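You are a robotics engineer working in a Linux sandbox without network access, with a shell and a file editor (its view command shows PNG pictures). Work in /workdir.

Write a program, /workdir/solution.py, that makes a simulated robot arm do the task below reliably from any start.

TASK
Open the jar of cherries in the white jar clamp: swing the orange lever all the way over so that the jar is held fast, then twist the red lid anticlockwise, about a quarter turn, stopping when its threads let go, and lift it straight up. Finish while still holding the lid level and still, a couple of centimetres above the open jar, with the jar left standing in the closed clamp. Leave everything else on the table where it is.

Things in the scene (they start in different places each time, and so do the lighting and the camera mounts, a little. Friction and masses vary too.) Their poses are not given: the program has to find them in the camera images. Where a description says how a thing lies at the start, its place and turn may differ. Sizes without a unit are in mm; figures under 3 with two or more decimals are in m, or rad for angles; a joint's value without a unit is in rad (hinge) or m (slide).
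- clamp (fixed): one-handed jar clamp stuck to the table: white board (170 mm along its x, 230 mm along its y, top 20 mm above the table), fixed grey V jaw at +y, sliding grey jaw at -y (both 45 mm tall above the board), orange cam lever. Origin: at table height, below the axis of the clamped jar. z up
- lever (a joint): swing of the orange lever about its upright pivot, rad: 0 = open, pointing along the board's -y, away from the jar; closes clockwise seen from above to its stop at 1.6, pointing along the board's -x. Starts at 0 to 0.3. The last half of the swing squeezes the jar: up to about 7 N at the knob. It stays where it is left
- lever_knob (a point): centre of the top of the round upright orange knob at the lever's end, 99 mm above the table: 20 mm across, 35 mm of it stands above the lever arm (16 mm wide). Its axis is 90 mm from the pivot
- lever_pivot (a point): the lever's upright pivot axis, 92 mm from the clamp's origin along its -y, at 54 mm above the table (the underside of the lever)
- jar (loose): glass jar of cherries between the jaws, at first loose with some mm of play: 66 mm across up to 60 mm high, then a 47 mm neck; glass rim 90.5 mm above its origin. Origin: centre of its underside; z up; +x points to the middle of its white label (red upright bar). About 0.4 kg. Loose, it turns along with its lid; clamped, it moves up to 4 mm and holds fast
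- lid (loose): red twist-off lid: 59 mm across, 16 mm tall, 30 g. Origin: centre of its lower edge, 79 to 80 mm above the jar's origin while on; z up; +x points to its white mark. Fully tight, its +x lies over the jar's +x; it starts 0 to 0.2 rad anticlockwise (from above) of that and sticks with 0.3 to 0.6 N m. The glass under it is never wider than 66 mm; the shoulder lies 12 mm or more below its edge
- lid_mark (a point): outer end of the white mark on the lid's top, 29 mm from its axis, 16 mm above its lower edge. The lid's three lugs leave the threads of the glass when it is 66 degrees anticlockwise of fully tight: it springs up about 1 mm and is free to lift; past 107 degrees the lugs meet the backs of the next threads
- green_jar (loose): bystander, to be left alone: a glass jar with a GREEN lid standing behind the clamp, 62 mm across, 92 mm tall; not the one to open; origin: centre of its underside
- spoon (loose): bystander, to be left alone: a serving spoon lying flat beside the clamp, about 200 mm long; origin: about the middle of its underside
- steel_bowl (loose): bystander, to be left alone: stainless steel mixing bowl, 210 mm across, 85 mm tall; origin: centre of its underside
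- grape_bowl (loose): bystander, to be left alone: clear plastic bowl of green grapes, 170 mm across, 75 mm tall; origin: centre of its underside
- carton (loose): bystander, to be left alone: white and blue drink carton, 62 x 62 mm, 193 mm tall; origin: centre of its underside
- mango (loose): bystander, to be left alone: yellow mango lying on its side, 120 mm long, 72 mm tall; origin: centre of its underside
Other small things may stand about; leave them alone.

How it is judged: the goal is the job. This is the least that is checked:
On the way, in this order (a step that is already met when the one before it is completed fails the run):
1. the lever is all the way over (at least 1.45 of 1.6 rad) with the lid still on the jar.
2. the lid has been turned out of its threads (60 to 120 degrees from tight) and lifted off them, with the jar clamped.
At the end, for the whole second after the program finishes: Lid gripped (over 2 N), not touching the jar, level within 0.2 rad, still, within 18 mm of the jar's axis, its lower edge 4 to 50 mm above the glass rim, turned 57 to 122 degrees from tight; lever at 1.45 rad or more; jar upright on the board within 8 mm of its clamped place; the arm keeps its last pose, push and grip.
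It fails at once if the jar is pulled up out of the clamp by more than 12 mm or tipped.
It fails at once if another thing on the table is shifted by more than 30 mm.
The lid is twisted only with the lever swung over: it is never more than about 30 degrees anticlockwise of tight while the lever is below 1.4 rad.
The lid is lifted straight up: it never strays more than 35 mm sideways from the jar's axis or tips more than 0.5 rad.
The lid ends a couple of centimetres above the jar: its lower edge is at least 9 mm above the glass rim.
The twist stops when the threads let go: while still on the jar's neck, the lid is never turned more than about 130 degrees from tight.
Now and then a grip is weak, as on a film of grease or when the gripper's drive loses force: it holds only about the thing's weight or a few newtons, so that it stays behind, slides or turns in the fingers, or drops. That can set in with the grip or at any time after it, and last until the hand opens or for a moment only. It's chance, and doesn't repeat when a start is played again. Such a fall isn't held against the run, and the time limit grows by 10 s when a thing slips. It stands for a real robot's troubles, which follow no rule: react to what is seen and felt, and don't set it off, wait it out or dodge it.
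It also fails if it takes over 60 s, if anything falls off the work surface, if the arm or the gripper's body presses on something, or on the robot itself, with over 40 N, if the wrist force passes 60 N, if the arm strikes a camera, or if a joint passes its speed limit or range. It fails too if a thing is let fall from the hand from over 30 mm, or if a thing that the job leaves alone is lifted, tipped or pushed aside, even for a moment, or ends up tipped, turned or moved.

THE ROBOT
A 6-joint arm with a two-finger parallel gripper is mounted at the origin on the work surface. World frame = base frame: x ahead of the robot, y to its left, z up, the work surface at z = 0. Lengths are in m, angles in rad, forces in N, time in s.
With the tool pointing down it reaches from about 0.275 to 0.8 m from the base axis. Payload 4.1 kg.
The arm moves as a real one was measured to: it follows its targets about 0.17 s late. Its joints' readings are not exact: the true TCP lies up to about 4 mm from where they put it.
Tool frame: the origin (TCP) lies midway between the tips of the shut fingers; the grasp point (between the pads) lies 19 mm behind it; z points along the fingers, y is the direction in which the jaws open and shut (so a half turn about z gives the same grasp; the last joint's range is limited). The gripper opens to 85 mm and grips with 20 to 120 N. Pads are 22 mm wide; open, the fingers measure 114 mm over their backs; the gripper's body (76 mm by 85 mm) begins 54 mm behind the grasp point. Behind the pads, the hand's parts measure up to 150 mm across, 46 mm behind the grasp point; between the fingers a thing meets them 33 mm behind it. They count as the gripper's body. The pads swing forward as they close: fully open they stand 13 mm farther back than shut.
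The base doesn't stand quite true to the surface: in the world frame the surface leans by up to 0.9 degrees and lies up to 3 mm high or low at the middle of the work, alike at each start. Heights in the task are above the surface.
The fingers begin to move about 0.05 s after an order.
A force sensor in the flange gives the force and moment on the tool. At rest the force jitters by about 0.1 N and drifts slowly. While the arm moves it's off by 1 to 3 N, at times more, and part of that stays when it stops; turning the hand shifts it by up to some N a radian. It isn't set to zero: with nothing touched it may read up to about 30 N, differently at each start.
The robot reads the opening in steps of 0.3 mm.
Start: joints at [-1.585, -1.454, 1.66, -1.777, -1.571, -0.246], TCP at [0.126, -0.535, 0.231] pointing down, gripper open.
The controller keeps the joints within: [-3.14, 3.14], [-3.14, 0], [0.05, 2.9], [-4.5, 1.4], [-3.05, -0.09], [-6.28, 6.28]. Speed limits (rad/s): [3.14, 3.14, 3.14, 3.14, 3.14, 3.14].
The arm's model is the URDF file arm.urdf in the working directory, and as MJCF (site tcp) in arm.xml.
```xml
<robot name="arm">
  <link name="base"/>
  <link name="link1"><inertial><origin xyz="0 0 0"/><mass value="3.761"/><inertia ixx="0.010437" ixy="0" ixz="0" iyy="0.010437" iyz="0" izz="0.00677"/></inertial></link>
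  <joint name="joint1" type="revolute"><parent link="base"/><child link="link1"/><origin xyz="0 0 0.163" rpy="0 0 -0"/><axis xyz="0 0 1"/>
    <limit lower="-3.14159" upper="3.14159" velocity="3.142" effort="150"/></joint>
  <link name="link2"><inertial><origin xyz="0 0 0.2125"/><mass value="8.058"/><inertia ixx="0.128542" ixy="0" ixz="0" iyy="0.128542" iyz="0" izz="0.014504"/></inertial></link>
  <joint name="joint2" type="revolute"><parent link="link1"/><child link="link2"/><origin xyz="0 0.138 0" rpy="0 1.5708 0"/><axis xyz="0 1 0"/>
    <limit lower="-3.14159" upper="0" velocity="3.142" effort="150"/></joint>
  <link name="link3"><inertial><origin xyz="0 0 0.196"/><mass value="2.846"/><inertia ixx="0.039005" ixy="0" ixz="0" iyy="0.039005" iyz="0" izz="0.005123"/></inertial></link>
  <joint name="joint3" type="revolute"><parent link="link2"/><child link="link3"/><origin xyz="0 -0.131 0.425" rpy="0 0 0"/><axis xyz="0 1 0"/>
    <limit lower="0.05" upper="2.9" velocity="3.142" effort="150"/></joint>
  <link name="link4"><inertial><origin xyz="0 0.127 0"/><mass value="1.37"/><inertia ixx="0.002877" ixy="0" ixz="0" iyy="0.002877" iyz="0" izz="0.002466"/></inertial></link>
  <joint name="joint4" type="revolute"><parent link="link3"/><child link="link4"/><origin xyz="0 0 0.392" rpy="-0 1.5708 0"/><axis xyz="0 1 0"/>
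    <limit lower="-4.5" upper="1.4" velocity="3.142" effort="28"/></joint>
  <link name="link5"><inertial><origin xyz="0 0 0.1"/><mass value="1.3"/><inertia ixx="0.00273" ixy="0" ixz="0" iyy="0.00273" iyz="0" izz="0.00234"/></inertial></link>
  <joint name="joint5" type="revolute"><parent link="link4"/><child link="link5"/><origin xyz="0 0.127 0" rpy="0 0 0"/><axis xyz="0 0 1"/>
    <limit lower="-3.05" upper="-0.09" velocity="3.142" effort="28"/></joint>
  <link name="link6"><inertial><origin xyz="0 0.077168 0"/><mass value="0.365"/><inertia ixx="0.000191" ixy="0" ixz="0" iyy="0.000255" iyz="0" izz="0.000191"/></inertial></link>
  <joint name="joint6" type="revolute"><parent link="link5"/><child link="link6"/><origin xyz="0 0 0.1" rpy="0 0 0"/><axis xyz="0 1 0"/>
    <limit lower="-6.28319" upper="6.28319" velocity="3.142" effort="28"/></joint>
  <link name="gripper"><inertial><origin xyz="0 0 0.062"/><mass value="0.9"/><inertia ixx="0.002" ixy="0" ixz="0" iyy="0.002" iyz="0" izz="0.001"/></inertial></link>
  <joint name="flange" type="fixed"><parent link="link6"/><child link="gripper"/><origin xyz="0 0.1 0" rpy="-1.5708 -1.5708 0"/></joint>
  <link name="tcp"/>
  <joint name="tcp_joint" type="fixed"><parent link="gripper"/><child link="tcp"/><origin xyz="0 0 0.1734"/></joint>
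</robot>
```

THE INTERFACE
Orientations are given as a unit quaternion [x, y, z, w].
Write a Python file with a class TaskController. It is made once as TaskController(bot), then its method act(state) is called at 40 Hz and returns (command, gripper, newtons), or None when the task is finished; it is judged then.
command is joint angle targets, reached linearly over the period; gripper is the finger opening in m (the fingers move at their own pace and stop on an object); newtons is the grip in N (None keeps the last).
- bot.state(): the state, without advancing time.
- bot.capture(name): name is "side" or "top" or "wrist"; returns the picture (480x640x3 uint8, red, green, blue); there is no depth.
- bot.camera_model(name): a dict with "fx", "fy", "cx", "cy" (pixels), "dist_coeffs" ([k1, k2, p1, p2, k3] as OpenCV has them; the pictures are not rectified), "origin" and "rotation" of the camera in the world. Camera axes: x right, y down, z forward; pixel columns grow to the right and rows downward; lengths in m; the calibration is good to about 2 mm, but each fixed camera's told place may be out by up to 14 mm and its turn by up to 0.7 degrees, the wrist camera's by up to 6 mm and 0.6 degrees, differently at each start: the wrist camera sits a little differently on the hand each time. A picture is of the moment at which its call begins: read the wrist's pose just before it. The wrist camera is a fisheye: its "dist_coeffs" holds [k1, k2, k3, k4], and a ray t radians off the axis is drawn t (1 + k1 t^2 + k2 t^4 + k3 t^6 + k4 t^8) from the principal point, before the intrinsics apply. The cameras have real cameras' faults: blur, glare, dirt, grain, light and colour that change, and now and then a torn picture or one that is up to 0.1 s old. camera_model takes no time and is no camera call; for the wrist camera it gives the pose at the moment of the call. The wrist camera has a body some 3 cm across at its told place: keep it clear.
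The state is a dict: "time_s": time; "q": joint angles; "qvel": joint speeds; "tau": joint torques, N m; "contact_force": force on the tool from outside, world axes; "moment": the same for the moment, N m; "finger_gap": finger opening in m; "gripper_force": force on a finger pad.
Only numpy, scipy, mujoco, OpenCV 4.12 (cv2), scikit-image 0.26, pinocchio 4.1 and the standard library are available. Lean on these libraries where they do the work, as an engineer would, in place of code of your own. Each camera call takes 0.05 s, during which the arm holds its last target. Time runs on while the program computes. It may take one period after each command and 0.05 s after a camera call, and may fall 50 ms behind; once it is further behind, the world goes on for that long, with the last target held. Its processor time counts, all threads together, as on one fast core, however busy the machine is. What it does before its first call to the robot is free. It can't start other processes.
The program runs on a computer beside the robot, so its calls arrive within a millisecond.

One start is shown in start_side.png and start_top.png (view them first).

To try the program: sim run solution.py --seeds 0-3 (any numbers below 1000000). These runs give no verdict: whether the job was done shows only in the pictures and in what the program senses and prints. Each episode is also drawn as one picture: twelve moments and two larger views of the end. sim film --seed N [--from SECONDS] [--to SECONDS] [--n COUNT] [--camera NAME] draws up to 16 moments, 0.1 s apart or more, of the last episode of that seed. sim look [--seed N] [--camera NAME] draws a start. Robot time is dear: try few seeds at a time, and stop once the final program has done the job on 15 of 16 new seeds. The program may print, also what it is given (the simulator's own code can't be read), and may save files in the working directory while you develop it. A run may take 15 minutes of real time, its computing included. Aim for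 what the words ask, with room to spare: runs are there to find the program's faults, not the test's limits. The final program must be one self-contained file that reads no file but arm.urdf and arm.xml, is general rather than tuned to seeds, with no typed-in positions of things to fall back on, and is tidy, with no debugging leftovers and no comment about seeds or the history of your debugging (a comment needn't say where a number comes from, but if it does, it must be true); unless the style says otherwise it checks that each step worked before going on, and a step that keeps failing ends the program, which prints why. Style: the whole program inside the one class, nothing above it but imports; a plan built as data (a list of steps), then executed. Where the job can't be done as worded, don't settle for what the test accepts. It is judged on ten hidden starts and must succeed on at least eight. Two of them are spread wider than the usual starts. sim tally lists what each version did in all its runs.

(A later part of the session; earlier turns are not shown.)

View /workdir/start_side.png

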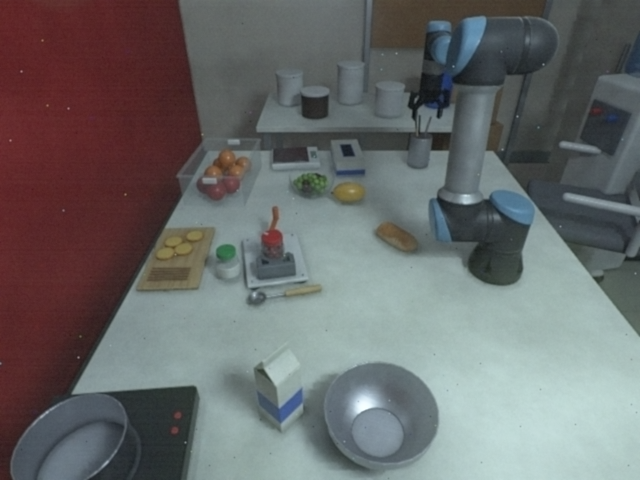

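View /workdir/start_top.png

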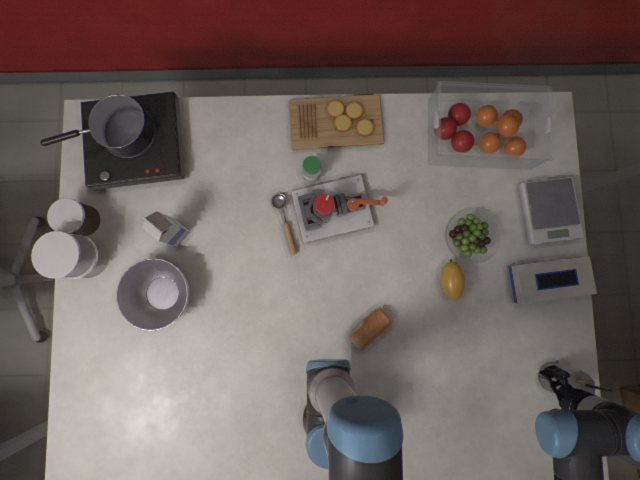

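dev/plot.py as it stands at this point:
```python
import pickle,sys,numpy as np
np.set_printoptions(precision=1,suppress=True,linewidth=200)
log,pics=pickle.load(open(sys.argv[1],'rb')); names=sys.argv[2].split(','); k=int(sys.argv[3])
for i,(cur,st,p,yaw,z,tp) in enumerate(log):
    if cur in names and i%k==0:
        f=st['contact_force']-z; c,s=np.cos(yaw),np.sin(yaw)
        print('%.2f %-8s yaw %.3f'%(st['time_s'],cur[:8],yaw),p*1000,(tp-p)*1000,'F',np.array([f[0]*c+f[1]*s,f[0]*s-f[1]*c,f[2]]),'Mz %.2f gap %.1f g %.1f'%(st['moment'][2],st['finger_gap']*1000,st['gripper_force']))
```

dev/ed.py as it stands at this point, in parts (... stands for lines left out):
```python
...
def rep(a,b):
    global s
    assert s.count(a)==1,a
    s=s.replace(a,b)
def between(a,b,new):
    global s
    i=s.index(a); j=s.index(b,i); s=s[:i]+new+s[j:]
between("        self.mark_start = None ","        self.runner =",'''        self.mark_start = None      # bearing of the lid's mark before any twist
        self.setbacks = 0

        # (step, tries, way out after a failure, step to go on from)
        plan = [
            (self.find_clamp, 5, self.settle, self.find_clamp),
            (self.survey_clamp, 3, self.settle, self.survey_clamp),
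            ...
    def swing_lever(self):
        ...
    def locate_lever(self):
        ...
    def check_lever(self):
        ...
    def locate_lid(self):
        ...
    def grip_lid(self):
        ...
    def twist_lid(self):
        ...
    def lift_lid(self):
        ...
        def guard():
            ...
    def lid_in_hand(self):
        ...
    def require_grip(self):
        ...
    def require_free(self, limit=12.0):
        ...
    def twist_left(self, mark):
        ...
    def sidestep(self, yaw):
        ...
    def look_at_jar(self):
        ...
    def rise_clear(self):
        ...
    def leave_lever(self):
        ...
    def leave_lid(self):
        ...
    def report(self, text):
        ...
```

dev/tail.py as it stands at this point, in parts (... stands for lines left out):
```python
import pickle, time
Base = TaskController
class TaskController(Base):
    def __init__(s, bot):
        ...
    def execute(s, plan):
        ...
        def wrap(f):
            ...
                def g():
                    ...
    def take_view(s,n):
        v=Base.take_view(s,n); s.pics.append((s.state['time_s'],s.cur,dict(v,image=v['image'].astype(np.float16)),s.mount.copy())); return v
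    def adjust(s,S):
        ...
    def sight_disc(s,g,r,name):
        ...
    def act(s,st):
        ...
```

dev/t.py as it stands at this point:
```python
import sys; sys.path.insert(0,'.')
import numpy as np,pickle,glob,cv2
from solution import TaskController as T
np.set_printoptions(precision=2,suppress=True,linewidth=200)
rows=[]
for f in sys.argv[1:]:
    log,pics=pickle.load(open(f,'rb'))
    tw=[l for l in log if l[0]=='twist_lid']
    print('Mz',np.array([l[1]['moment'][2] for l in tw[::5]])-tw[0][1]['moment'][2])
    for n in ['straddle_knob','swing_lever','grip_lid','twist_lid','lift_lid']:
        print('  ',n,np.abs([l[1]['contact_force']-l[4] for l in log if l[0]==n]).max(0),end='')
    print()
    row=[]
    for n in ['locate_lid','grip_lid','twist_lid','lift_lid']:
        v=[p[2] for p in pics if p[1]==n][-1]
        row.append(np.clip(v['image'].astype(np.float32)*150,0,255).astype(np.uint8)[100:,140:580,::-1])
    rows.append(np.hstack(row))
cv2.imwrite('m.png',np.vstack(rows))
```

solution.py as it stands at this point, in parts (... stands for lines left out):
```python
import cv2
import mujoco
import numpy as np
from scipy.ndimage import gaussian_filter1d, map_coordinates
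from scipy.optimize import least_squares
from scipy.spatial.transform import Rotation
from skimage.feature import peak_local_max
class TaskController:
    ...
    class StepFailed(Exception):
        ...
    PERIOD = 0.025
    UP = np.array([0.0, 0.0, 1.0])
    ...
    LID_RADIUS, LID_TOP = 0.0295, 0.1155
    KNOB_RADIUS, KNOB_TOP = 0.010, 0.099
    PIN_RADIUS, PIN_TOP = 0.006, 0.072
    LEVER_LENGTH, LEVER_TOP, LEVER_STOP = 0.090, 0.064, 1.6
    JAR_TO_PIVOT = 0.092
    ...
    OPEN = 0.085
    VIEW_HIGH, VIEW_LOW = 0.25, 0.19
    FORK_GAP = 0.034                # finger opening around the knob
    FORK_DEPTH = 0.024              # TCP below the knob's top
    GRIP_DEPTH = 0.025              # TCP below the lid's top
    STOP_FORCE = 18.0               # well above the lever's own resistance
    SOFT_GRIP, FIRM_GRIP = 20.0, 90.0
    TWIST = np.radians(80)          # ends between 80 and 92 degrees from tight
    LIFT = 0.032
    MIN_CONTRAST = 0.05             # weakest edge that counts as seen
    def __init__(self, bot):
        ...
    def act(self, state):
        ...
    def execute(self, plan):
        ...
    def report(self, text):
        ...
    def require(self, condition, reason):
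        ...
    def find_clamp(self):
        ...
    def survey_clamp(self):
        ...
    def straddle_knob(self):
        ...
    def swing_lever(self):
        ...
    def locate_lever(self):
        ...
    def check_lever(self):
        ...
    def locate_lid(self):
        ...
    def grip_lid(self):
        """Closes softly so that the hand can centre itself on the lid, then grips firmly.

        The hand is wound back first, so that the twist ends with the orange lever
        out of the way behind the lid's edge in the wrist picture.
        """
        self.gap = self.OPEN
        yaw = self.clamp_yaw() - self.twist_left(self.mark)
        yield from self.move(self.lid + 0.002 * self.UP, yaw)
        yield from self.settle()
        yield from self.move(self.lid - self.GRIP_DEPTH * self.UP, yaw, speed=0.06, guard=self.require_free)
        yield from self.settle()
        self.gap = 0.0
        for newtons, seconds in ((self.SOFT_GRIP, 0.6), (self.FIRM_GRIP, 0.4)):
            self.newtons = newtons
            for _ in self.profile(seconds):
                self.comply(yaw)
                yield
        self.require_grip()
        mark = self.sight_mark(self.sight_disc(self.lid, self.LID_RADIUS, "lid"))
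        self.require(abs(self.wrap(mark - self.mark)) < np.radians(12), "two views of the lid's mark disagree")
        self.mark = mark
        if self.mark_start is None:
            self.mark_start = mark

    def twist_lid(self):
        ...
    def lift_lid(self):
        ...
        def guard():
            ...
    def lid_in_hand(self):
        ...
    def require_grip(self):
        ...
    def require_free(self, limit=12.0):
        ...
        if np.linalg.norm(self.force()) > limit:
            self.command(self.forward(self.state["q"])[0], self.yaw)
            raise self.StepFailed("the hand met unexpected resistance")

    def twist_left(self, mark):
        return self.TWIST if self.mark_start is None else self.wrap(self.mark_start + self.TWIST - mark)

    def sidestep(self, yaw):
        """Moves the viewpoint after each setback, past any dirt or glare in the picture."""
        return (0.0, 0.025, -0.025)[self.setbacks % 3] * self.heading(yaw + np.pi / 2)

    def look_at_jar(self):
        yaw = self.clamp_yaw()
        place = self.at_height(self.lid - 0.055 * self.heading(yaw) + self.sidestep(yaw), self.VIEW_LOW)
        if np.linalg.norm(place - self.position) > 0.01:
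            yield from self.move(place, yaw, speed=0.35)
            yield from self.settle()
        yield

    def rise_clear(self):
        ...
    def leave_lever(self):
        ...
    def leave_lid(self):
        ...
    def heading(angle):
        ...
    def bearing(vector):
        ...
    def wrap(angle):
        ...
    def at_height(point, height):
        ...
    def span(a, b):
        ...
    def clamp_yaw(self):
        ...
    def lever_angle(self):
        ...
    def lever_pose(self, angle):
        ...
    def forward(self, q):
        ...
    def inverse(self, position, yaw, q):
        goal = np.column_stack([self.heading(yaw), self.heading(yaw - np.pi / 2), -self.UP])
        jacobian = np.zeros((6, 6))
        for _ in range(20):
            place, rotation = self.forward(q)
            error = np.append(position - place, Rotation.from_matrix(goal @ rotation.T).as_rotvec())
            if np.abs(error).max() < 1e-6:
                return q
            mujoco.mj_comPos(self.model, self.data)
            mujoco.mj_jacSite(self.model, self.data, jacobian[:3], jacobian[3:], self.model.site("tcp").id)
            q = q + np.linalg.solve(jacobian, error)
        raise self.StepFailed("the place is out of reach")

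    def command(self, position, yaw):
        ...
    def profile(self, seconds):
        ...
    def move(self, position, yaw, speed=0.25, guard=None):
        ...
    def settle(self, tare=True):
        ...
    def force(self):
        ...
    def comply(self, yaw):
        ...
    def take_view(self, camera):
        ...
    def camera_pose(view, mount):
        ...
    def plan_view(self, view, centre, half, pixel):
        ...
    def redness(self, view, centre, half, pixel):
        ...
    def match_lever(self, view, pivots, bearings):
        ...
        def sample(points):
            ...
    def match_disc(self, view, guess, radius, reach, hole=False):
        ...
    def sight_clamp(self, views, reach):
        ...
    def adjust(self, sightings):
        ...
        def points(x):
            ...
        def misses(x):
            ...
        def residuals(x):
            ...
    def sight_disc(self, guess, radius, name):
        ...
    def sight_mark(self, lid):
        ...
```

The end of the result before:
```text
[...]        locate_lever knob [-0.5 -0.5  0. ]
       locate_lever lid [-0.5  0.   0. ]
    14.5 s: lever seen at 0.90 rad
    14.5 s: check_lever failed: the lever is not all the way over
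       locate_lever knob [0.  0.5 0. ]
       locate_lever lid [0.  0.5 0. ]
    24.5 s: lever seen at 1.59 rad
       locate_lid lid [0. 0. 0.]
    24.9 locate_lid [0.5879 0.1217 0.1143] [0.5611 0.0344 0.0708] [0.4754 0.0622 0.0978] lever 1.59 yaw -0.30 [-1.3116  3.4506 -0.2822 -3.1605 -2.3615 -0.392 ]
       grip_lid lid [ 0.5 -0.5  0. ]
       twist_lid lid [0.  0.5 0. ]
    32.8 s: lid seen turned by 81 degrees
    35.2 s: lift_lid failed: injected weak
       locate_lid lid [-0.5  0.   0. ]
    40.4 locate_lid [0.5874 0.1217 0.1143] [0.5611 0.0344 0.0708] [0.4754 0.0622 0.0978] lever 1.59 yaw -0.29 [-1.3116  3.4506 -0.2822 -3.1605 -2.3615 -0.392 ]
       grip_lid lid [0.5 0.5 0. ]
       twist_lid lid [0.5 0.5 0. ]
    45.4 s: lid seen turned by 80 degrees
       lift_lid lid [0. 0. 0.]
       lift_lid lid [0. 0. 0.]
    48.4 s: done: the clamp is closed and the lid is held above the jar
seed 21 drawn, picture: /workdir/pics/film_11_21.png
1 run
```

```bash
cd /workdir; rm -f data/run_17992186* ; sim film --seed 20 --from 36 --to 40.5 --n 12 --camera wrist; mkdir -p tops; for s in $(seq 100 159); do f=$(sim look --seed $s --camera top | awk '{print $2}'); mv $f tops/$s.png; done; cat > dev/ft.py <<'E'
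import sys; sys.path.insert(0,'.')
import numpy as np,pickle,glob,cv2,builtins
import solution
T=solution.TaskController
np.set_printoptions(precision=3,suppress=True,linewidth=200)
m=pickle.load(open(sorted(glob.glob('data/dump*'))[0],'rb'))[1]['top'][0]
class B:
    def camera_model(s,n): return m
    def capture(s,n): return s.im
def mx(*a,**k):
    if 'key' in k:
        c=sorted(a[0],key=k['key'])[::-1]; print('%.3f %.3f | next %.3f'%(c[0][0],c[0][1],c[1][0]),end=' ')
    return builtins.max(*a,**k)
solution.max=mx
tiles=[]
for f in sorted(glob.glob('tops/*.png')):
    b=B(); b.im=cv2.imread(f)[:,:,::-1]; c=T(b); print(f,end=' ')
    try: list(c.find_clamp())
    except Exception as e: print('FAIL',e); continue
    print(c.lid[:2],'yaw %.2f lev %.2f'%(c.clamp_yaw(),c.lever_angle()))
    a=np.clip(c.plan_view(c.take_view('top'),(c.lid+c.knob)/2,90,.002)*150,0,255).astype(np.uint8)[:,:,::-1].copy()
    for p in (c.lid,c.pivot,c.knob): cv2.circle(a,tuple(((p-(c.lid+c.knob)/2)[:2]/.002+90).astype(int)),2,(0,255,0),-1)
    tiles.append(a)
while len(tiles)%10: tiles.append(tiles[0]*0)
cv2.imwrite('m.png',np.vstack([np.hstack(tiles[i:i+10]) for i in range(0,len(tiles),10)]))
E
python3 dev/ft.py
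```

```text
picture: /workdir/pics/part_0_20.png
tops/100.png 0.303 0.505 | next 0.019 [0.615 0.159] yaw -0.35 lev 0.15
tops/101.png 0.219 0.431 | next 0.015 [ 0.54  -0.018] yaw 0.03 lev 0.10
tops/102.png 0.138 0.352 | next 0.015 [ 0.48  -0.036] yaw -0.21 lev 0.10
tops/103.png 0.147 0.299 | next 0.010 [ 0.516 -0.117] yaw 0.24 lev 0.10
tops/104.png 0.182 0.382 | next 0.020 [0.591 0.039] yaw -0.31 lev 0.10
tops/105.png 0.152 0.347 | next 0.015 [0.63  0.222] yaw -0.03 lev 0.00
tops/106.png 0.224 0.436 | next 0.044 [ 0.621 -0.045] yaw -0.07 lev 0.20
tops/107.png 0.152 0.385 | next 0.021 [0.561 0.03 ] yaw 0.14 lev 0.00
tops/108.png 0.150 0.340 | next 0.017 [0.585 0.072] yaw -0.17 lev 0.05
tops/109.png 0.166 0.336 | next 0.019 [0.606 0.129] yaw -0.28 lev 0.15
tops/110.png 0.148 0.314 | next 0.013 [0.564 0.114] yaw -0.03 lev -0.05
tops/111.png 0.267 0.465 | next 0.034 [0.522 0.039] yaw 0.07 lev -0.05
tops/112.png 0.187 0.389 | next 0.019 [0.681 0.231] yaw -0.35 lev 0.30
tops/113.png 0.199 0.406 | next 0.024 [ 0.456 -0.09 ] yaw 0.07 lev 0.10
tops/114.png 0.199 0.424 | next 0.013 [ 0.504 -0.024] yaw 0.14 lev 0.20
tops/115.png 0.152 0.405 | next 0.004 [ 0.567 -0.03 ] yaw -0.31 lev 0.10
tops/116.png 0.185 0.399 | next 0.004 [0.534 0.174] yaw -0.21 lev 0.25
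tops/117.png 0.184 0.391 | next 0.025 [ 0.561 -0.024] yaw -0.10 lev 0.00
tops/118.png 0.174 0.341 | next 0.007 [0.519 0.06 ] yaw -0.21 lev 0.15
tops/119.png 0.239 0.409 | next 0.014 [ 0.627 -0.018] yaw -0.28 lev -0.00
tops/120.png 0.213 0.392 | next 0.022 [ 0.651 -0.051] yaw 0.07 lev 0.00
tops/121.png 0.240 0.443 | next 0.042 [ 0.585 -0.054] yaw 0.03 lev 0.25
tops/122.png 0.234 0.422 | next 0.002 [ 0.588 -0.114] yaw -0.24 lev 0.10
tops/123.png 0.074 0.190 | next 0.024 [ 0.615 -0.129] yaw -0.24 lev 0.15
tops/124.png 0.163 0.361 | next 0.017 [0.645 0.018] yaw 0.17 lev 0.30
tops/125.png 0.171 0.401 | next 0.003 [ 0.585 -0.075] yaw -0.21 lev 0.05
tops/126.png 0.171 0.366 | next 0.007 [0.528 0.057] yaw 0.35 lev -0.00
tops/127.png 0.138 0.323 | next 0.014 [ 0.549 -0.012] yaw 0.21 lev 0.15
tops/128.png 0.204 0.462 | next 0.015 [0.534 0.117] yaw -0.03 lev 0.30
tops/129.png 0.245 0.476 | next 0.025 [ 0.579 -0.117] yaw 0.24 lev -0.05
tops/130.png 0.250 0.463 | next 0.017 [0.522 0.042] yaw -0.35 lev -0.00
tops/131.png 0.163 0.399 | next 0.022 [0.525 0.141] yaw -0.07 lev 0.05
tops/132.png 0.261 0.454 | next 0.014 [0.588 0.057] yaw 0.21 lev -0.05
tops/133.png 0.228 0.446 | next 0.013 [0.519 0.054] yaw 0.00 lev 0.00
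tops/134.png 0.167 0.347 | next 0.015 [0.51  0.093] yaw 0.17 lev -0.05
tops/135.png 0.247 0.412 | next 0.052 [0.618 0.096] yaw 0.31 lev -0.05
tops/136.png 0.237 0.363 | next 0.011 [0.522 0.036] yaw -0.10 lev 0.05
tops/137.png 0.128 0.339 | next 0.008 [0.636 0.048] yaw 0.07 lev 0.15
tops/138.png 0.230 0.408 | next 0.016 [0.669 0.192] yaw 0.28 lev -0.00
tops/139.png 0.188 0.377 | next 0.015 [ 0.51  -0.003] yaw -0.38 lev -0.05
tops/140.png 0.179 0.391 | next 0.015 [0.534 0.096] yaw -0.21 lev 0.00
tops/141.png 0.196 0.388 | next 0.013 [0.537 0.054] yaw -0.24 lev 0.00
tops/142.png 0.191 0.372 | next 0.014 [ 0.564 -0.126] yaw 0.31 lev 0.05
tops/143.png 0.167 0.333 | next 0.006 [0.477 0.009] yaw 0.07 lev 0.00
tops/144.png 0.222 0.465 | next 0.021 [ 0.588 -0.072] yaw -0.31 lev -0.05
tops/145.png 0.248 0.442 | next 0.020 [ 0.603 -0.09 ] yaw -0.24 lev 0.05
tops/146.png 0.234 0.419 | next 0.025 [ 0.486 -0.021] yaw -0.17 lev 0.00
tops/147.png 0.137 0.305 | next 0.014 [0.588 0.147] yaw 0.00 lev -0.05
tops/148.png 0.138 0.313 | next 0.019 [ 0.627 -0.009] yaw 0.10 lev 0.20
tops/149.png 0.173 0.386 | next 0.018 [ 0.447 -0.048] yaw 0.07 lev 0.15
tops/150.png 0.189 0.384 | next 0.014 [0.576 0.18 ] yaw -0.17 lev 0.25
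tops/151.png 0.136 0.371 | next 0.010 [ 0.468 -0.075] yaw 0.07 lev 0.15
tops/152.png 0.163 0.345 | next 0.026 [ 0.606 -0.066] yaw 0.03 lev 0.20
tops/153.png 0.248 0.465 | next 0.044 [0.579 0.027] yaw 0.21 lev -0.05
tops/154.png 0.187 0.366 | next 0.035 [0.555 0.009] yaw -0.35 lev 0.05
tops/155.png 0.154 0.366 | next 0.018 [0.651 0.237] yaw 0.07 lev 0.00
tops/156.png 0.144 0.324 | next 0.016 [ 0.477 -0.189] yaw -0.31 lev -0.05
tops/157.png 0.253 0.429 | next 0.015 [0.639 0.171] yaw -0.28 lev -0.00
tops/158.png 0.119 0.368 | next 0.011 [0.585 0.078] yaw 0.00 lev 0.05
tops/159.png 0.200 0.416 | next 0.024 [0.573 0.126] yaw -0.21 lev -0.05
```

View /workdir/m.png

View /workdir/pics/part_0_20.png

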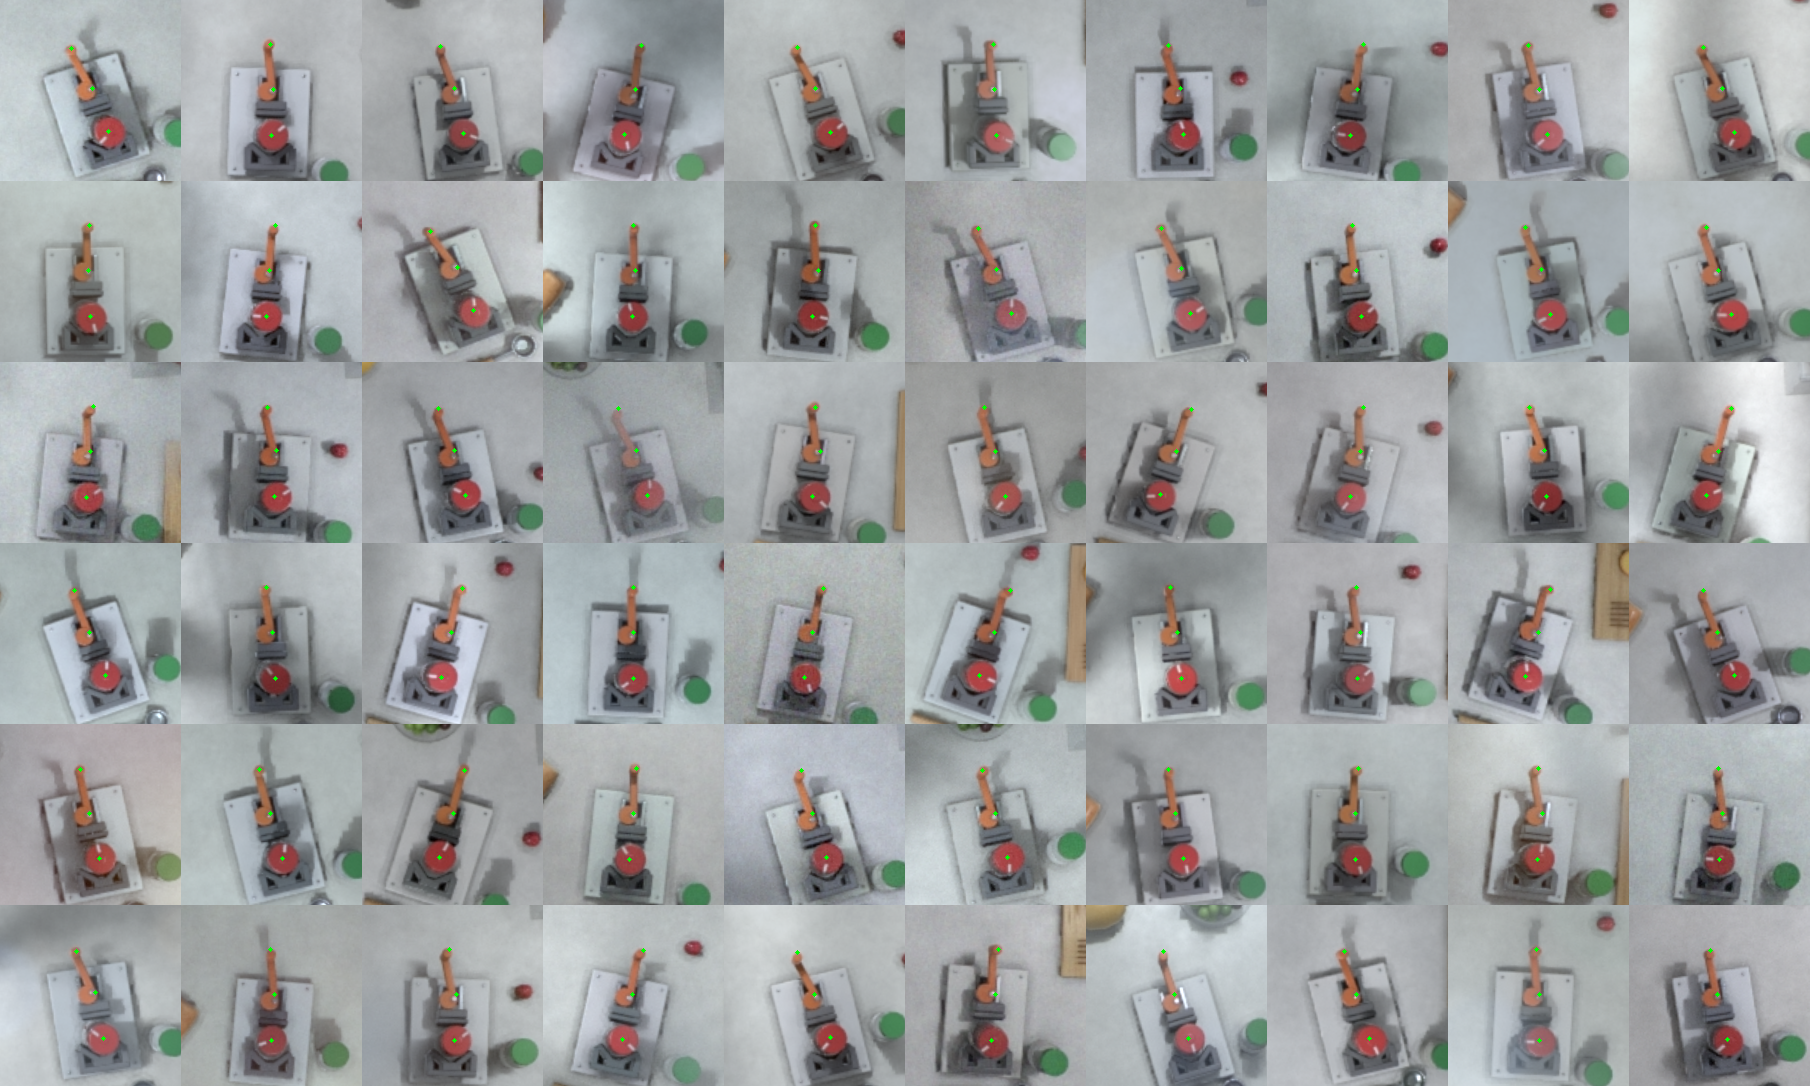

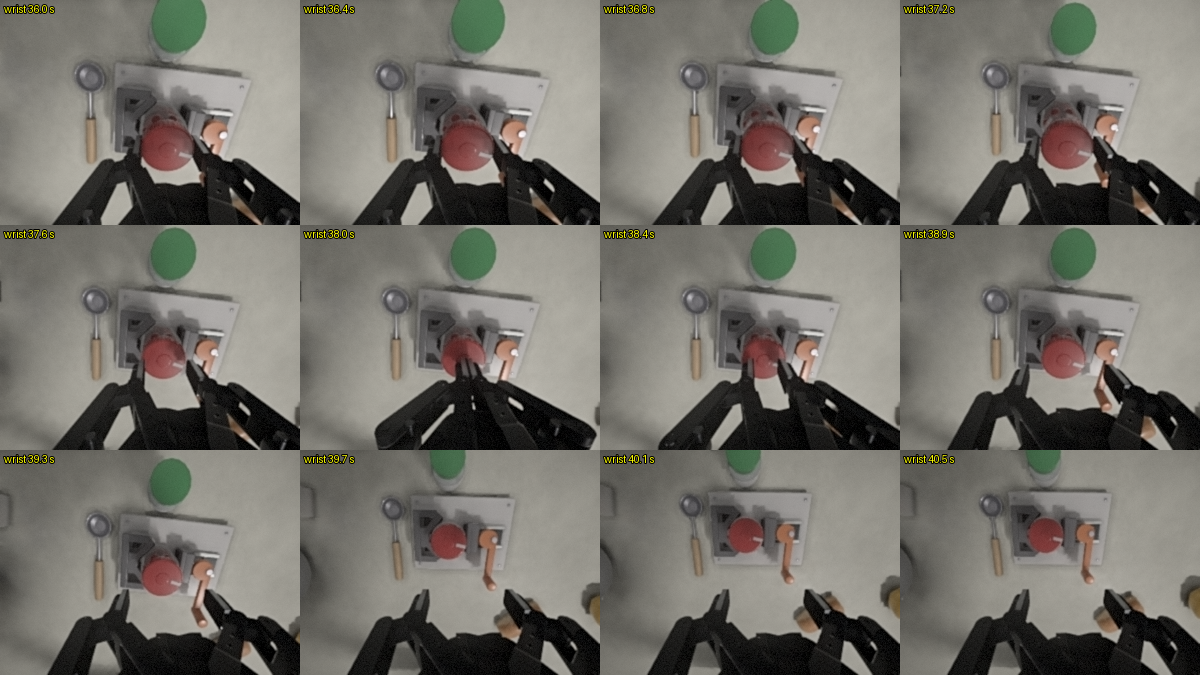

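```bash
cd /workdir; cat > dev/ed3.py <<'E'
exec(open('dev/ed.py').read().split('between("        self.mark_start = None')[0])
between("    def sidestep","    def look_at_jar",'''    def variation(self):
        """Changes after each setback, so that a new try looks past any dirt or glare."""
        return (0, 1, -1)[self.setbacks % 3]

    def sidestep(self, yaw):
        return 0.04 * self.variation() * self.heading(yaw + np.pi / 2)

''')
rep("yaw = self.clamp_yaw() - self.twist_left(self.mark)","yaw = self.clamp_yaw() - self.twist_left(self.mark) - 0.25 * self.variation()")
rep('''            if np.abs(error).max() < 1e-6:
                return q
''','''            if np.abs(error).max() < 1e-6:
                low, high = self.model.jnt_range.T
                self.require(np.all((low < q) & (q < high)), "the place is outside the joints' range")
                return q
''')
open('solution.py','w').write(s)
E
python3 dev/ed3.py; sed -i "s/v\['image'\].astype(np.float16))/np.clip(v['image']*128,0,255).astype(np.uint8))/" dev/tail.py; sed -i "s/.astype(np.float32)\*150/.astype(np.float32)*150\/128/" dev/t.py
cat solution.py dev/tail.py > dev/run.py; sim run dev/run.py --seeds 112,123,156,105,149
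```

```text
seed 112: ran (38.95 s, 0.05 s of it while the program computed)
  peaks (forces smoothed over 0.04 s; joint_speed as a share of its limit): {'wrist_N': 26.19, 'joint_speed': 0.6}
  printed:
    0.1 find_clamp [0.666  0.234  0.1155] [0.6376 0.1465 0.072 ] [0.5857 0.0729 0.099 ] lever 0.30 yaw -0.31 [0. 0. 0. 0. 0. 0.]
      adjust 18 0.39
      adjust 18 0.77
    7.2 survey_clamp [0.6609 0.2183 0.1138] [0.6326 0.1332 0.0703] [0.5807 0.0603 0.0973] lever 0.30 yaw -0.32 [-4.4333  2.3401 -0.9559 -4.4898  0.8721  1.1679]
       locate_lever knob [1.5 2.5 0. ]
       locate_lever lid [0. 0. 0.]
    17.9 s: lever seen at 1.61 rad
       locate_lid lid [0. 0. 0.]
    18.4 locate_lid [0.6609 0.2183 0.1138] [0.6326 0.1332 0.0703] [0.549  0.1648 0.0973] lever 1.61 yaw -0.32 [-4.4333  2.3401 -0.9559 -4.4898  0.8721  1.1679]
    22.7 s: grip_lid failed: the grip is weak
       locate_lid lid [0. 0. 0.]
    26.5 locate_lid [0.6609 0.2183 0.1138] [0.6326 0.1332 0.0703] [0.549  0.1648 0.0973] lever 1.61 yaw -0.32 [-4.4333  2.3401 -0.9559 -4.4898  0.8721  1.1679]
       grip_lid lid [0.5 0.  0. ]
       twist_lid lid [0. 0. 0.]
    34.5 s: lid seen turned by 81 degrees
       lift_lid lid [0. 0. 0.]
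       lift_lid lid [0. 0. 0.]
    37.5 s: done: the clamp is closed and the lid is held above the jar
    data/run_1799219324891.pk
seed 123: ran (29.92 s, 0.05 s of it while the program computed)
  peaks (forces smoothed over 0.04 s; joint_speed as a share of its limit): {'wrist_N': 24.67, 'joint_speed': 0.6}
  printed:
    0.1 find_clamp [ 0.63   -0.138   0.1155] [ 0.6077 -0.2273  0.072 ] [ 0.5774 -0.312   0.099 ] lever 0.10 yaw -0.24 [0. 0. 0. 0. 0. 0.]
      adjust 18 0.47
      adjust 18 0.68
    6.3 survey_clamp [ 0.622  -0.1497  0.1138] [ 0.6031 -0.238   0.0703] [ 0.5632 -0.3181  0.0973] lever 0.25 yaw -0.21 [-0.6173  1.1624 -1.3709 -3.973   1.4943  0.6803]
       locate_lever knob [0.5 2.  0. ]
       locate_lever lid [-0.5  0.   0. ]
    17.2 s: lever seen at 1.61 rad
       locate_lid lid [0. 0. 0.]
    17.6 locate_lid [ 0.6215 -0.1497  0.1138] [ 0.6031 -0.238   0.0703] [ 0.5158 -0.2164  0.0973] lever 1.61 yaw -0.21 [-0.6173  1.1624 -1.3709 -3.973   1.4943  0.6803]
       grip_lid lid [0.5 0.5 0. ]
       twist_lid lid [-0.5  0.   0. ]
    25.4 s: lid seen turned by 80 degrees
       lift_lid lid [0. 0. 0.]
       lift_lid lid [0. 0. 0.]
    28.4 s: done: the clamp is closed and the lid is held above the jar
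    data/run_1799219304400.pk
seed 156: ran (29.61 s, 0.08 s of it while the program computed)
  peaks (forces smoothed over 0.04 s; joint_speed as a share of its limit): {'wrist_N': 22.71, 'joint_speed': 0.6}
  printed:
    0.1 find_clamp [ 0.495  -0.204   0.1155] [ 0.4666 -0.2915  0.072 ] [ 0.4431 -0.3784  0.099 ] lever -0.05 yaw -0.31 [0. 0. 0. 0. 0. 0.]
      adjust 18 0.39
      adjust 18 0.65
    5.8 survey_clamp [ 0.4891 -0.1876  0.1135] [ 0.4629 -0.2736  0.07  ] [ 0.4335 -0.3577  0.097 ] lever 0.04 yaw -0.29 [-1.8278  0.2236 -2.0384 -5.2021  0.7054  0.6242]
       locate_lever knob [0.  1.5 0. ]
       locate_lever lid [-1.5  1.   0. ]
    16.8 s: lever seen at 1.63 rad
       locate_lid lid [0. 0. 0.]
    17.2 locate_lid [ 0.4876 -0.1866  0.1135] [ 0.4629 -0.2736  0.07  ] [ 0.3776 -0.2434  0.097 ] lever 1.63 yaw -0.28 [-1.8278  0.2236 -2.0384 -5.2021  0.7054  0.6242]
       grip_lid lid [ 0.  -0.5  0. ]
       twist_lid lid [-0.5 -0.5  0. ]
    25.1 s: lid seen turned by 79 degrees
       lift_lid lid [0. 0. 0.]
       lift_lid lid [0. 0. 0.]
    28.1 s: done: the clamp is closed and the lid is held above the jar
    data/run_1799219299590.pk
seed 105: ran (31.1 s, 0.07 s of it while the program computed)
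  peaks (forces smoothed over 0.04 s; joint_speed as a share of its limit): {'wrist_N': 27.88, 'joint_speed': 0.6}
  printed:
    0.1 find_clamp [0.639  0.237  0.1155] [0.6358 0.1451 0.072 ] [0.6371 0.0551 0.099 ] lever -0.05 yaw -0.03 [0. 0. 0. 0. 0. 0.]
      adjust 18 0.52
      adjust 18 0.72
    7.2 survey_clamp [0.6216 0.2219 0.1133] [0.6225 0.1325 0.0698] [0.6184 0.0431 0.0968] lever 0.06 yaw 0.01 [-6.555   2.5169 -1.4011 -3.8981  2.2421  1.7869]
       locate_lever knob [0.5 2.  0. ]
       locate_lever lid [0. 2. 0.]
    18.4 s: lever seen at 1.60 rad
       locate_lid lid [0. 0. 0.]
    18.8 locate_lid [0.6216 0.2239 0.1133] [0.6225 0.1325 0.0698] [0.533  0.1345 0.0968] lever 1.60 yaw 0.01 [-6.555   2.5169 -1.4011 -3.8981  2.2421  1.7869]
       grip_lid lid [0.  0.5 0. ]
       twist_lid lid [-0.5 -0.5  0. ]
    26.6 s: lid seen turned by 79 degrees
       lift_lid lid [0. 0. 0.]
       lift_lid lid [0. 0. 0.]
    29.6 s: done: the clamp is closed and the lid is held above the jar
    data/run_1799219299280.pk
seed 149: ran (29.22 s, 0.05 s of it while the program computed)
  peaks (forces smoothed over 0.04 s; joint_speed as a share of its limit): {'wrist_N': 25.12, 'joint_speed': 0.6}
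  printed:
    0.1 find_clamp [ 0.444  -0.051   0.1155] [ 0.4536 -0.1425  0.072 ] [ 0.4495 -0.2324  0.099 ] lever 0.15 yaw 0.10 [0. 0. 0. 0. 0. 0.]
      adjust 18 0.99
      adjust 18 1.25
    6.1 survey_clamp [ 0.4517 -0.0483  0.1158] [ 0.4652 -0.1358  0.0723] [ 0.4555 -0.2251  0.0993] lever 0.26 yaw 0.15 [0.4067 1.0124 0.7017 0.7927 2.7568 0.927 ]
       locate_lever knob [0. 2. 0.]
       locate_lever lid [-1.  2.  0.]
    16.4 s: lever seen at 1.59 rad
       locate_lid lid [0. 0. 0.]
    16.8 locate_lid [ 0.4507 -0.0463  0.1158] [ 0.4652 -0.1358  0.0723] [ 0.3764 -0.1485  0.0993] lever 1.59 yaw 0.16 [0.4067 1.0124 0.7017 0.7927 2.7568 0.927 ]
       grip_lid lid [0.  0.5 0. ]
       twist_lid lid [-1.   0.5  0. ]
    24.7 s: lid seen turned by 80 degrees
       lift_lid lid [0. 0. 0.]
       lift_lid lid [0. 0. 0.]
    27.7 s: done: the clamp is closed and the lid is held above the jar
    data/run_1799219376735.pk
seed 105 drawn, picture: /workdir/pics/film_16_105.png
seed 112 drawn, picture: /workdir/pics/film_16_112.png
seed 123 drawn, picture: /workdir/pics/film_16_123.png
seed 149 drawn, picture: /workdir/pics/film_16_149.png
seed 156 drawn, picture: /workdir/pics/film_16_156.png
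5 run
```

```bash
cd /workdir; python3 dev/plot.py data/run_1799219324891.pk grip_lid 4 | sed -n 30,62p; python3 dev/t.py data/run_1799219{324891,304400,299590,299280,376735}.pk; for s in 105 149; do sim film --seed $s --from 20 --to 29 --n 4 --camera side; done
```

View /workdir/m.png

```text
21.55 grip_lid yaw -1.717 [660.9 218.3  88.8] [-0.   0.   0.2] F [ 0.4 -0.3 -0.1] Mz -0.16 gap 85.1 g 0.0
21.65 grip_lid yaw -1.717 [660.9 218.3  88.8] [-0.  0.  0.] F [ 0.1 -0.3 -0.1] Mz -0.16 gap 85.1 g 0.0
21.75 grip_lid yaw -1.717 [660.9 218.3  88.8] [-0. -0.  0.] F [ 0.  0. -0.] Mz -0.16 gap 85.1 g 0.0
21.85 grip_lid yaw -1.717 [660.9 218.3  88.8] [-0.  0.  0.] F [-0.1  0.1  0. ] Mz -0.16 gap 76.2 g 0.0
21.95 grip_lid yaw -1.717 [660.9 218.3  88.8] [-0. -0. -0.] F [-0.1  0.1 -0. ] Mz -0.16 gap 62.3 g 0.0
22.05 grip_lid yaw -1.717 [660.9 218.3  88.8] [0.  0.1 0.2] F [0.4 1.4 2. ] Mz -0.17 gap 58.0 g 23.2
22.15 grip_lid yaw -1.717 [660.9 218.3  88.8] [0.  0.  0.2] F [0.2 1.4 2. ] Mz -0.17 gap 58.0 g 23.2
22.25 grip_lid yaw -1.717 [660.9 218.3  88.8] [0.  0.  0.1] F [-0.  -0.4 -0.4] Mz -0.12 gap 58.5 g 6.8
22.35 grip_lid yaw -1.717 [660.9 218.3  88.8] [ 0.1 -0.   0. ] F [ 0.4 -0.  -0.4] Mz -0.14 gap 59.1 g 0.7
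22.45 grip_lid yaw -1.717 [660.9 218.3  88.8] [ 0. -0.  0.] F [ 0.3 -0.2 -0.3] Mz -0.15 gap 59.1 g 0.6
22.55 grip_lid yaw -1.717 [660.9 218.3  88.8] [ 0. -0.  0.] F [ 0.1 -0.1 -0.3] Mz -0.15 gap 59.1 g 0.6
22.65 grip_lid yaw -1.717 [660.9 218.3  88.8] [ 0. -0.  0.] F [ 0.1 -0.2 -0.3] Mz -0.14 gap 59.1 g 0.6
22.75 grip_lid yaw -1.717 [660.9 218.3  88.8] [ 0. -0.  0.] F [ 0.1 -0.3 -0.3] Mz -0.15 gap 59.1 g 0.6
22.85 grip_lid yaw -1.717 [660.9 218.3  88.8] [ 0. -0.  0.] F [ 0.2 -0.2 -0.4] Mz -0.15 gap 59.1 g 0.6
22.95 grip_lid yaw -1.717 [660.9 218.3  88.8] [ 0. -0.  0.] F [ 0.2 -0.3 -0.4] Mz -0.15 gap 59.1 g 0.6
23.05 grip_lid yaw -1.717 [660.9 218.3  88.8] [ 0. -0.  0.] F [ 0.4 -0.2 -0.4] Mz -0.15 gap 59.1 g 0.6
23.15 grip_lid yaw -1.717 [660.9 218.3  88.8] [ 0.1 -0.   0. ] F [-0.1  0.1 -0.1] Mz -0.15 gap 59.1 g 0.6
23.25 grip_lid yaw -1.717 [660.9 218.3  88.8] [ 0. -0.  0.] F [-0.1  0.1  0.1] Mz -0.14 gap 59.1 g 0.6
23.35 grip_lid yaw -1.717 [660.9 218.3  88.8] [ 0. -0.  0.] F [-0.1  0.1 -0. ] Mz -0.15 gap 59.1 g 0.6
23.45 grip_lid yaw -1.717 [660.9 218.3  88.8] [ 0. -0.  0.] F [ 0.  -0.  -0.2] Mz -0.15 gap 59.1 g 0.6
23.55 grip_lid yaw -1.717 [660.9 218.3  88.8] [ 0. -0.  0.] F [-0.1  0.8  0.2] Mz -0.15 gap 61.2 g 0.0
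23.65 grip_lid yaw -1.717 [660.9 218.3  88.8] [ 0.  0. -0.] F [0.1 0.7 0.1] Mz -0.15 gap 75.1 g 0.0
23.75 grip_lid yaw -1.717 [660.9 218.3  88.8] [ 0. -0. -0.] F [0.1 0.5 0.3] Mz -0.14 gap 84.8 g 0.0
23.85 grip_lid yaw -1.717 [660.9 218.3  88.8] [-0.  0. -0.] F [0.1 0.5 0.1] Mz -0.15 gap 85.1 g 0.0
23.95 grip_lid yaw -1.717 [660.9 218.3  88.8] [ 0. -0. -0.] F [0.1 0.4 0. ] Mz -0.14 gap 85.1 g 0.0
24.05 grip_lid yaw -1.717 [660.9 218.3  88.8] [-0.  0. -0.] F [0.  0.5 0.3] Mz -0.15 gap 85.1 g 0.0
24.15 grip_lid yaw -1.717 [660.9 218.3  89.7] [-0.   0.  -0.9] F [0.1 0.5 0.2] Mz -0.15 gap 85.1 g 0.0
24.25 grip_lid yaw -1.717 [660.9 218.3  94.4] [-0.  -0.  -5.3] F [ 0.   0.4 -0.2] Mz -0.15 gap 85.1 g 0.0
24.35 grip_lid yaw -1.717 [660.9 218.3 103.6] [ -0.1  -0.  -12.2] F [-0.5  0.6 -0.5] Mz -0.15 gap 85.1 g 0.0
24.45 grip_lid yaw -1.717 [660.9 218.3 115.3] [ -0.1  -0.  -18.2] F [-0.5  0.6 -0.3] Mz -0.15 gap 85.1 g 0.0
24.55 grip_lid yaw -1.717 [660.9 218.3 126.7] [ -0.   -0.  -20.4] F [-0.4  0.2  0.2] Mz -0.16 gap 85.1 g 0.0
24.65 grip_lid yaw -1.717 [660.9 218.3 134.9] [  0.1   0.  -17.7] F [-0.6  1.   0.3] Mz -0.14 gap 85.1 g 0.0
24.75 grip_lid yaw -1.717 [660.9 218.3 138.4] [  0.2   0.  -11.3] F [-0.3  0.9 -0.2] Mz -0.15 gap 85.1 g 0.0
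Mz [ 0.   -0.   -0.03 -0.06 -0.06 -0.07 -0.07 -0.07 -0.04 -0.04 -0.01  0.03  0.04  0.07  0.09  0.11  0.14  0.14  0.16  0.16  0.18  0.2   0.2   0.19  0.21]
   straddle_knob [1.18 0.88 1.42]   swing_lever [ 9.78 20.79 11.2 ]   grip_lid [2.93 1.66 9.08]   twist_lid [1.24 2.31 6.14]   lift_lid [1.64 1.6  4.22]
Mz [ 0.    0.   -0.04 -0.08 -0.1  -0.11 -0.1  -0.12 -0.13 -0.13 -0.16 -0.18 -0.19 -0.21 -0.23 -0.24 -0.25 -0.25 -0.27 -0.27 -0.28 -0.26 -0.28 -0.28 -0.27]
   straddle_knob [1.29 1.57 1.62]   swing_lever [ 4.13 22.32  4.58]   grip_lid [5.54 3.21 9.42]   twist_lid [2.09 2.03 6.49]   lift_lid [3.25 2.43 4.64]
Mz [ 0.    0.   -0.03 -0.08 -0.09 -0.09 -0.1  -0.1  -0.11 -0.1  -0.12 -0.11 -0.13 -0.15 -0.14 -0.16 -0.15 -0.15 -0.15 -0.16 -0.14 -0.15 -0.14 -0.14 -0.15]
   straddle_knob [1.01 1.47 1.79]   swing_lever [ 5.6  22.94  6.68]   grip_lid [ 3.12  2.38 10.47]   twist_lid [2.93 2.87 6.81]   lift_lid [3.85 2.55 4.58]
Mz [ 0.   -0.   -0.04 -0.07 -0.07 -0.06 -0.07 -0.08 -0.09 -0.1  -0.12 -0.13 -0.15 -0.16 -0.18 -0.17 -0.2  -0.2  -0.21 -0.21 -0.21 -0.22 -0.22 -0.2  -0.2 ]
   straddle_knob [1.03 1.27 2.3 ]   swing_lever [ 4.98 21.52  6.84]   grip_lid [5.89 3.62 9.42]   twist_lid [4.84 2.36 6.29]   lift_lid [5.99 2.97 4.18]
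Mz [ 0.   -0.   -0.03 -0.07 -0.08 -0.11 -0.09 -0.1  -0.13 -0.14 -0.16 -0.2  -0.21 -0.24 -0.27 -0.29 -0.31 -0.33 -0.34 -0.35 -0.35 -0.37 -0.36 -0.36 -0.36]
   straddle_knob [1.57 1.43 1.11]   swing_lever [18.2  22.7   8.68]   grip_lid [ 3.22  7.22 11.18]   twist_lid [1.82 7.18 6.92]   lift_lid [2.15 7.04 4.25]
picture: /workdir/pics/part_1_105.png
picture: /workdir/pics/part_2_149.png
```

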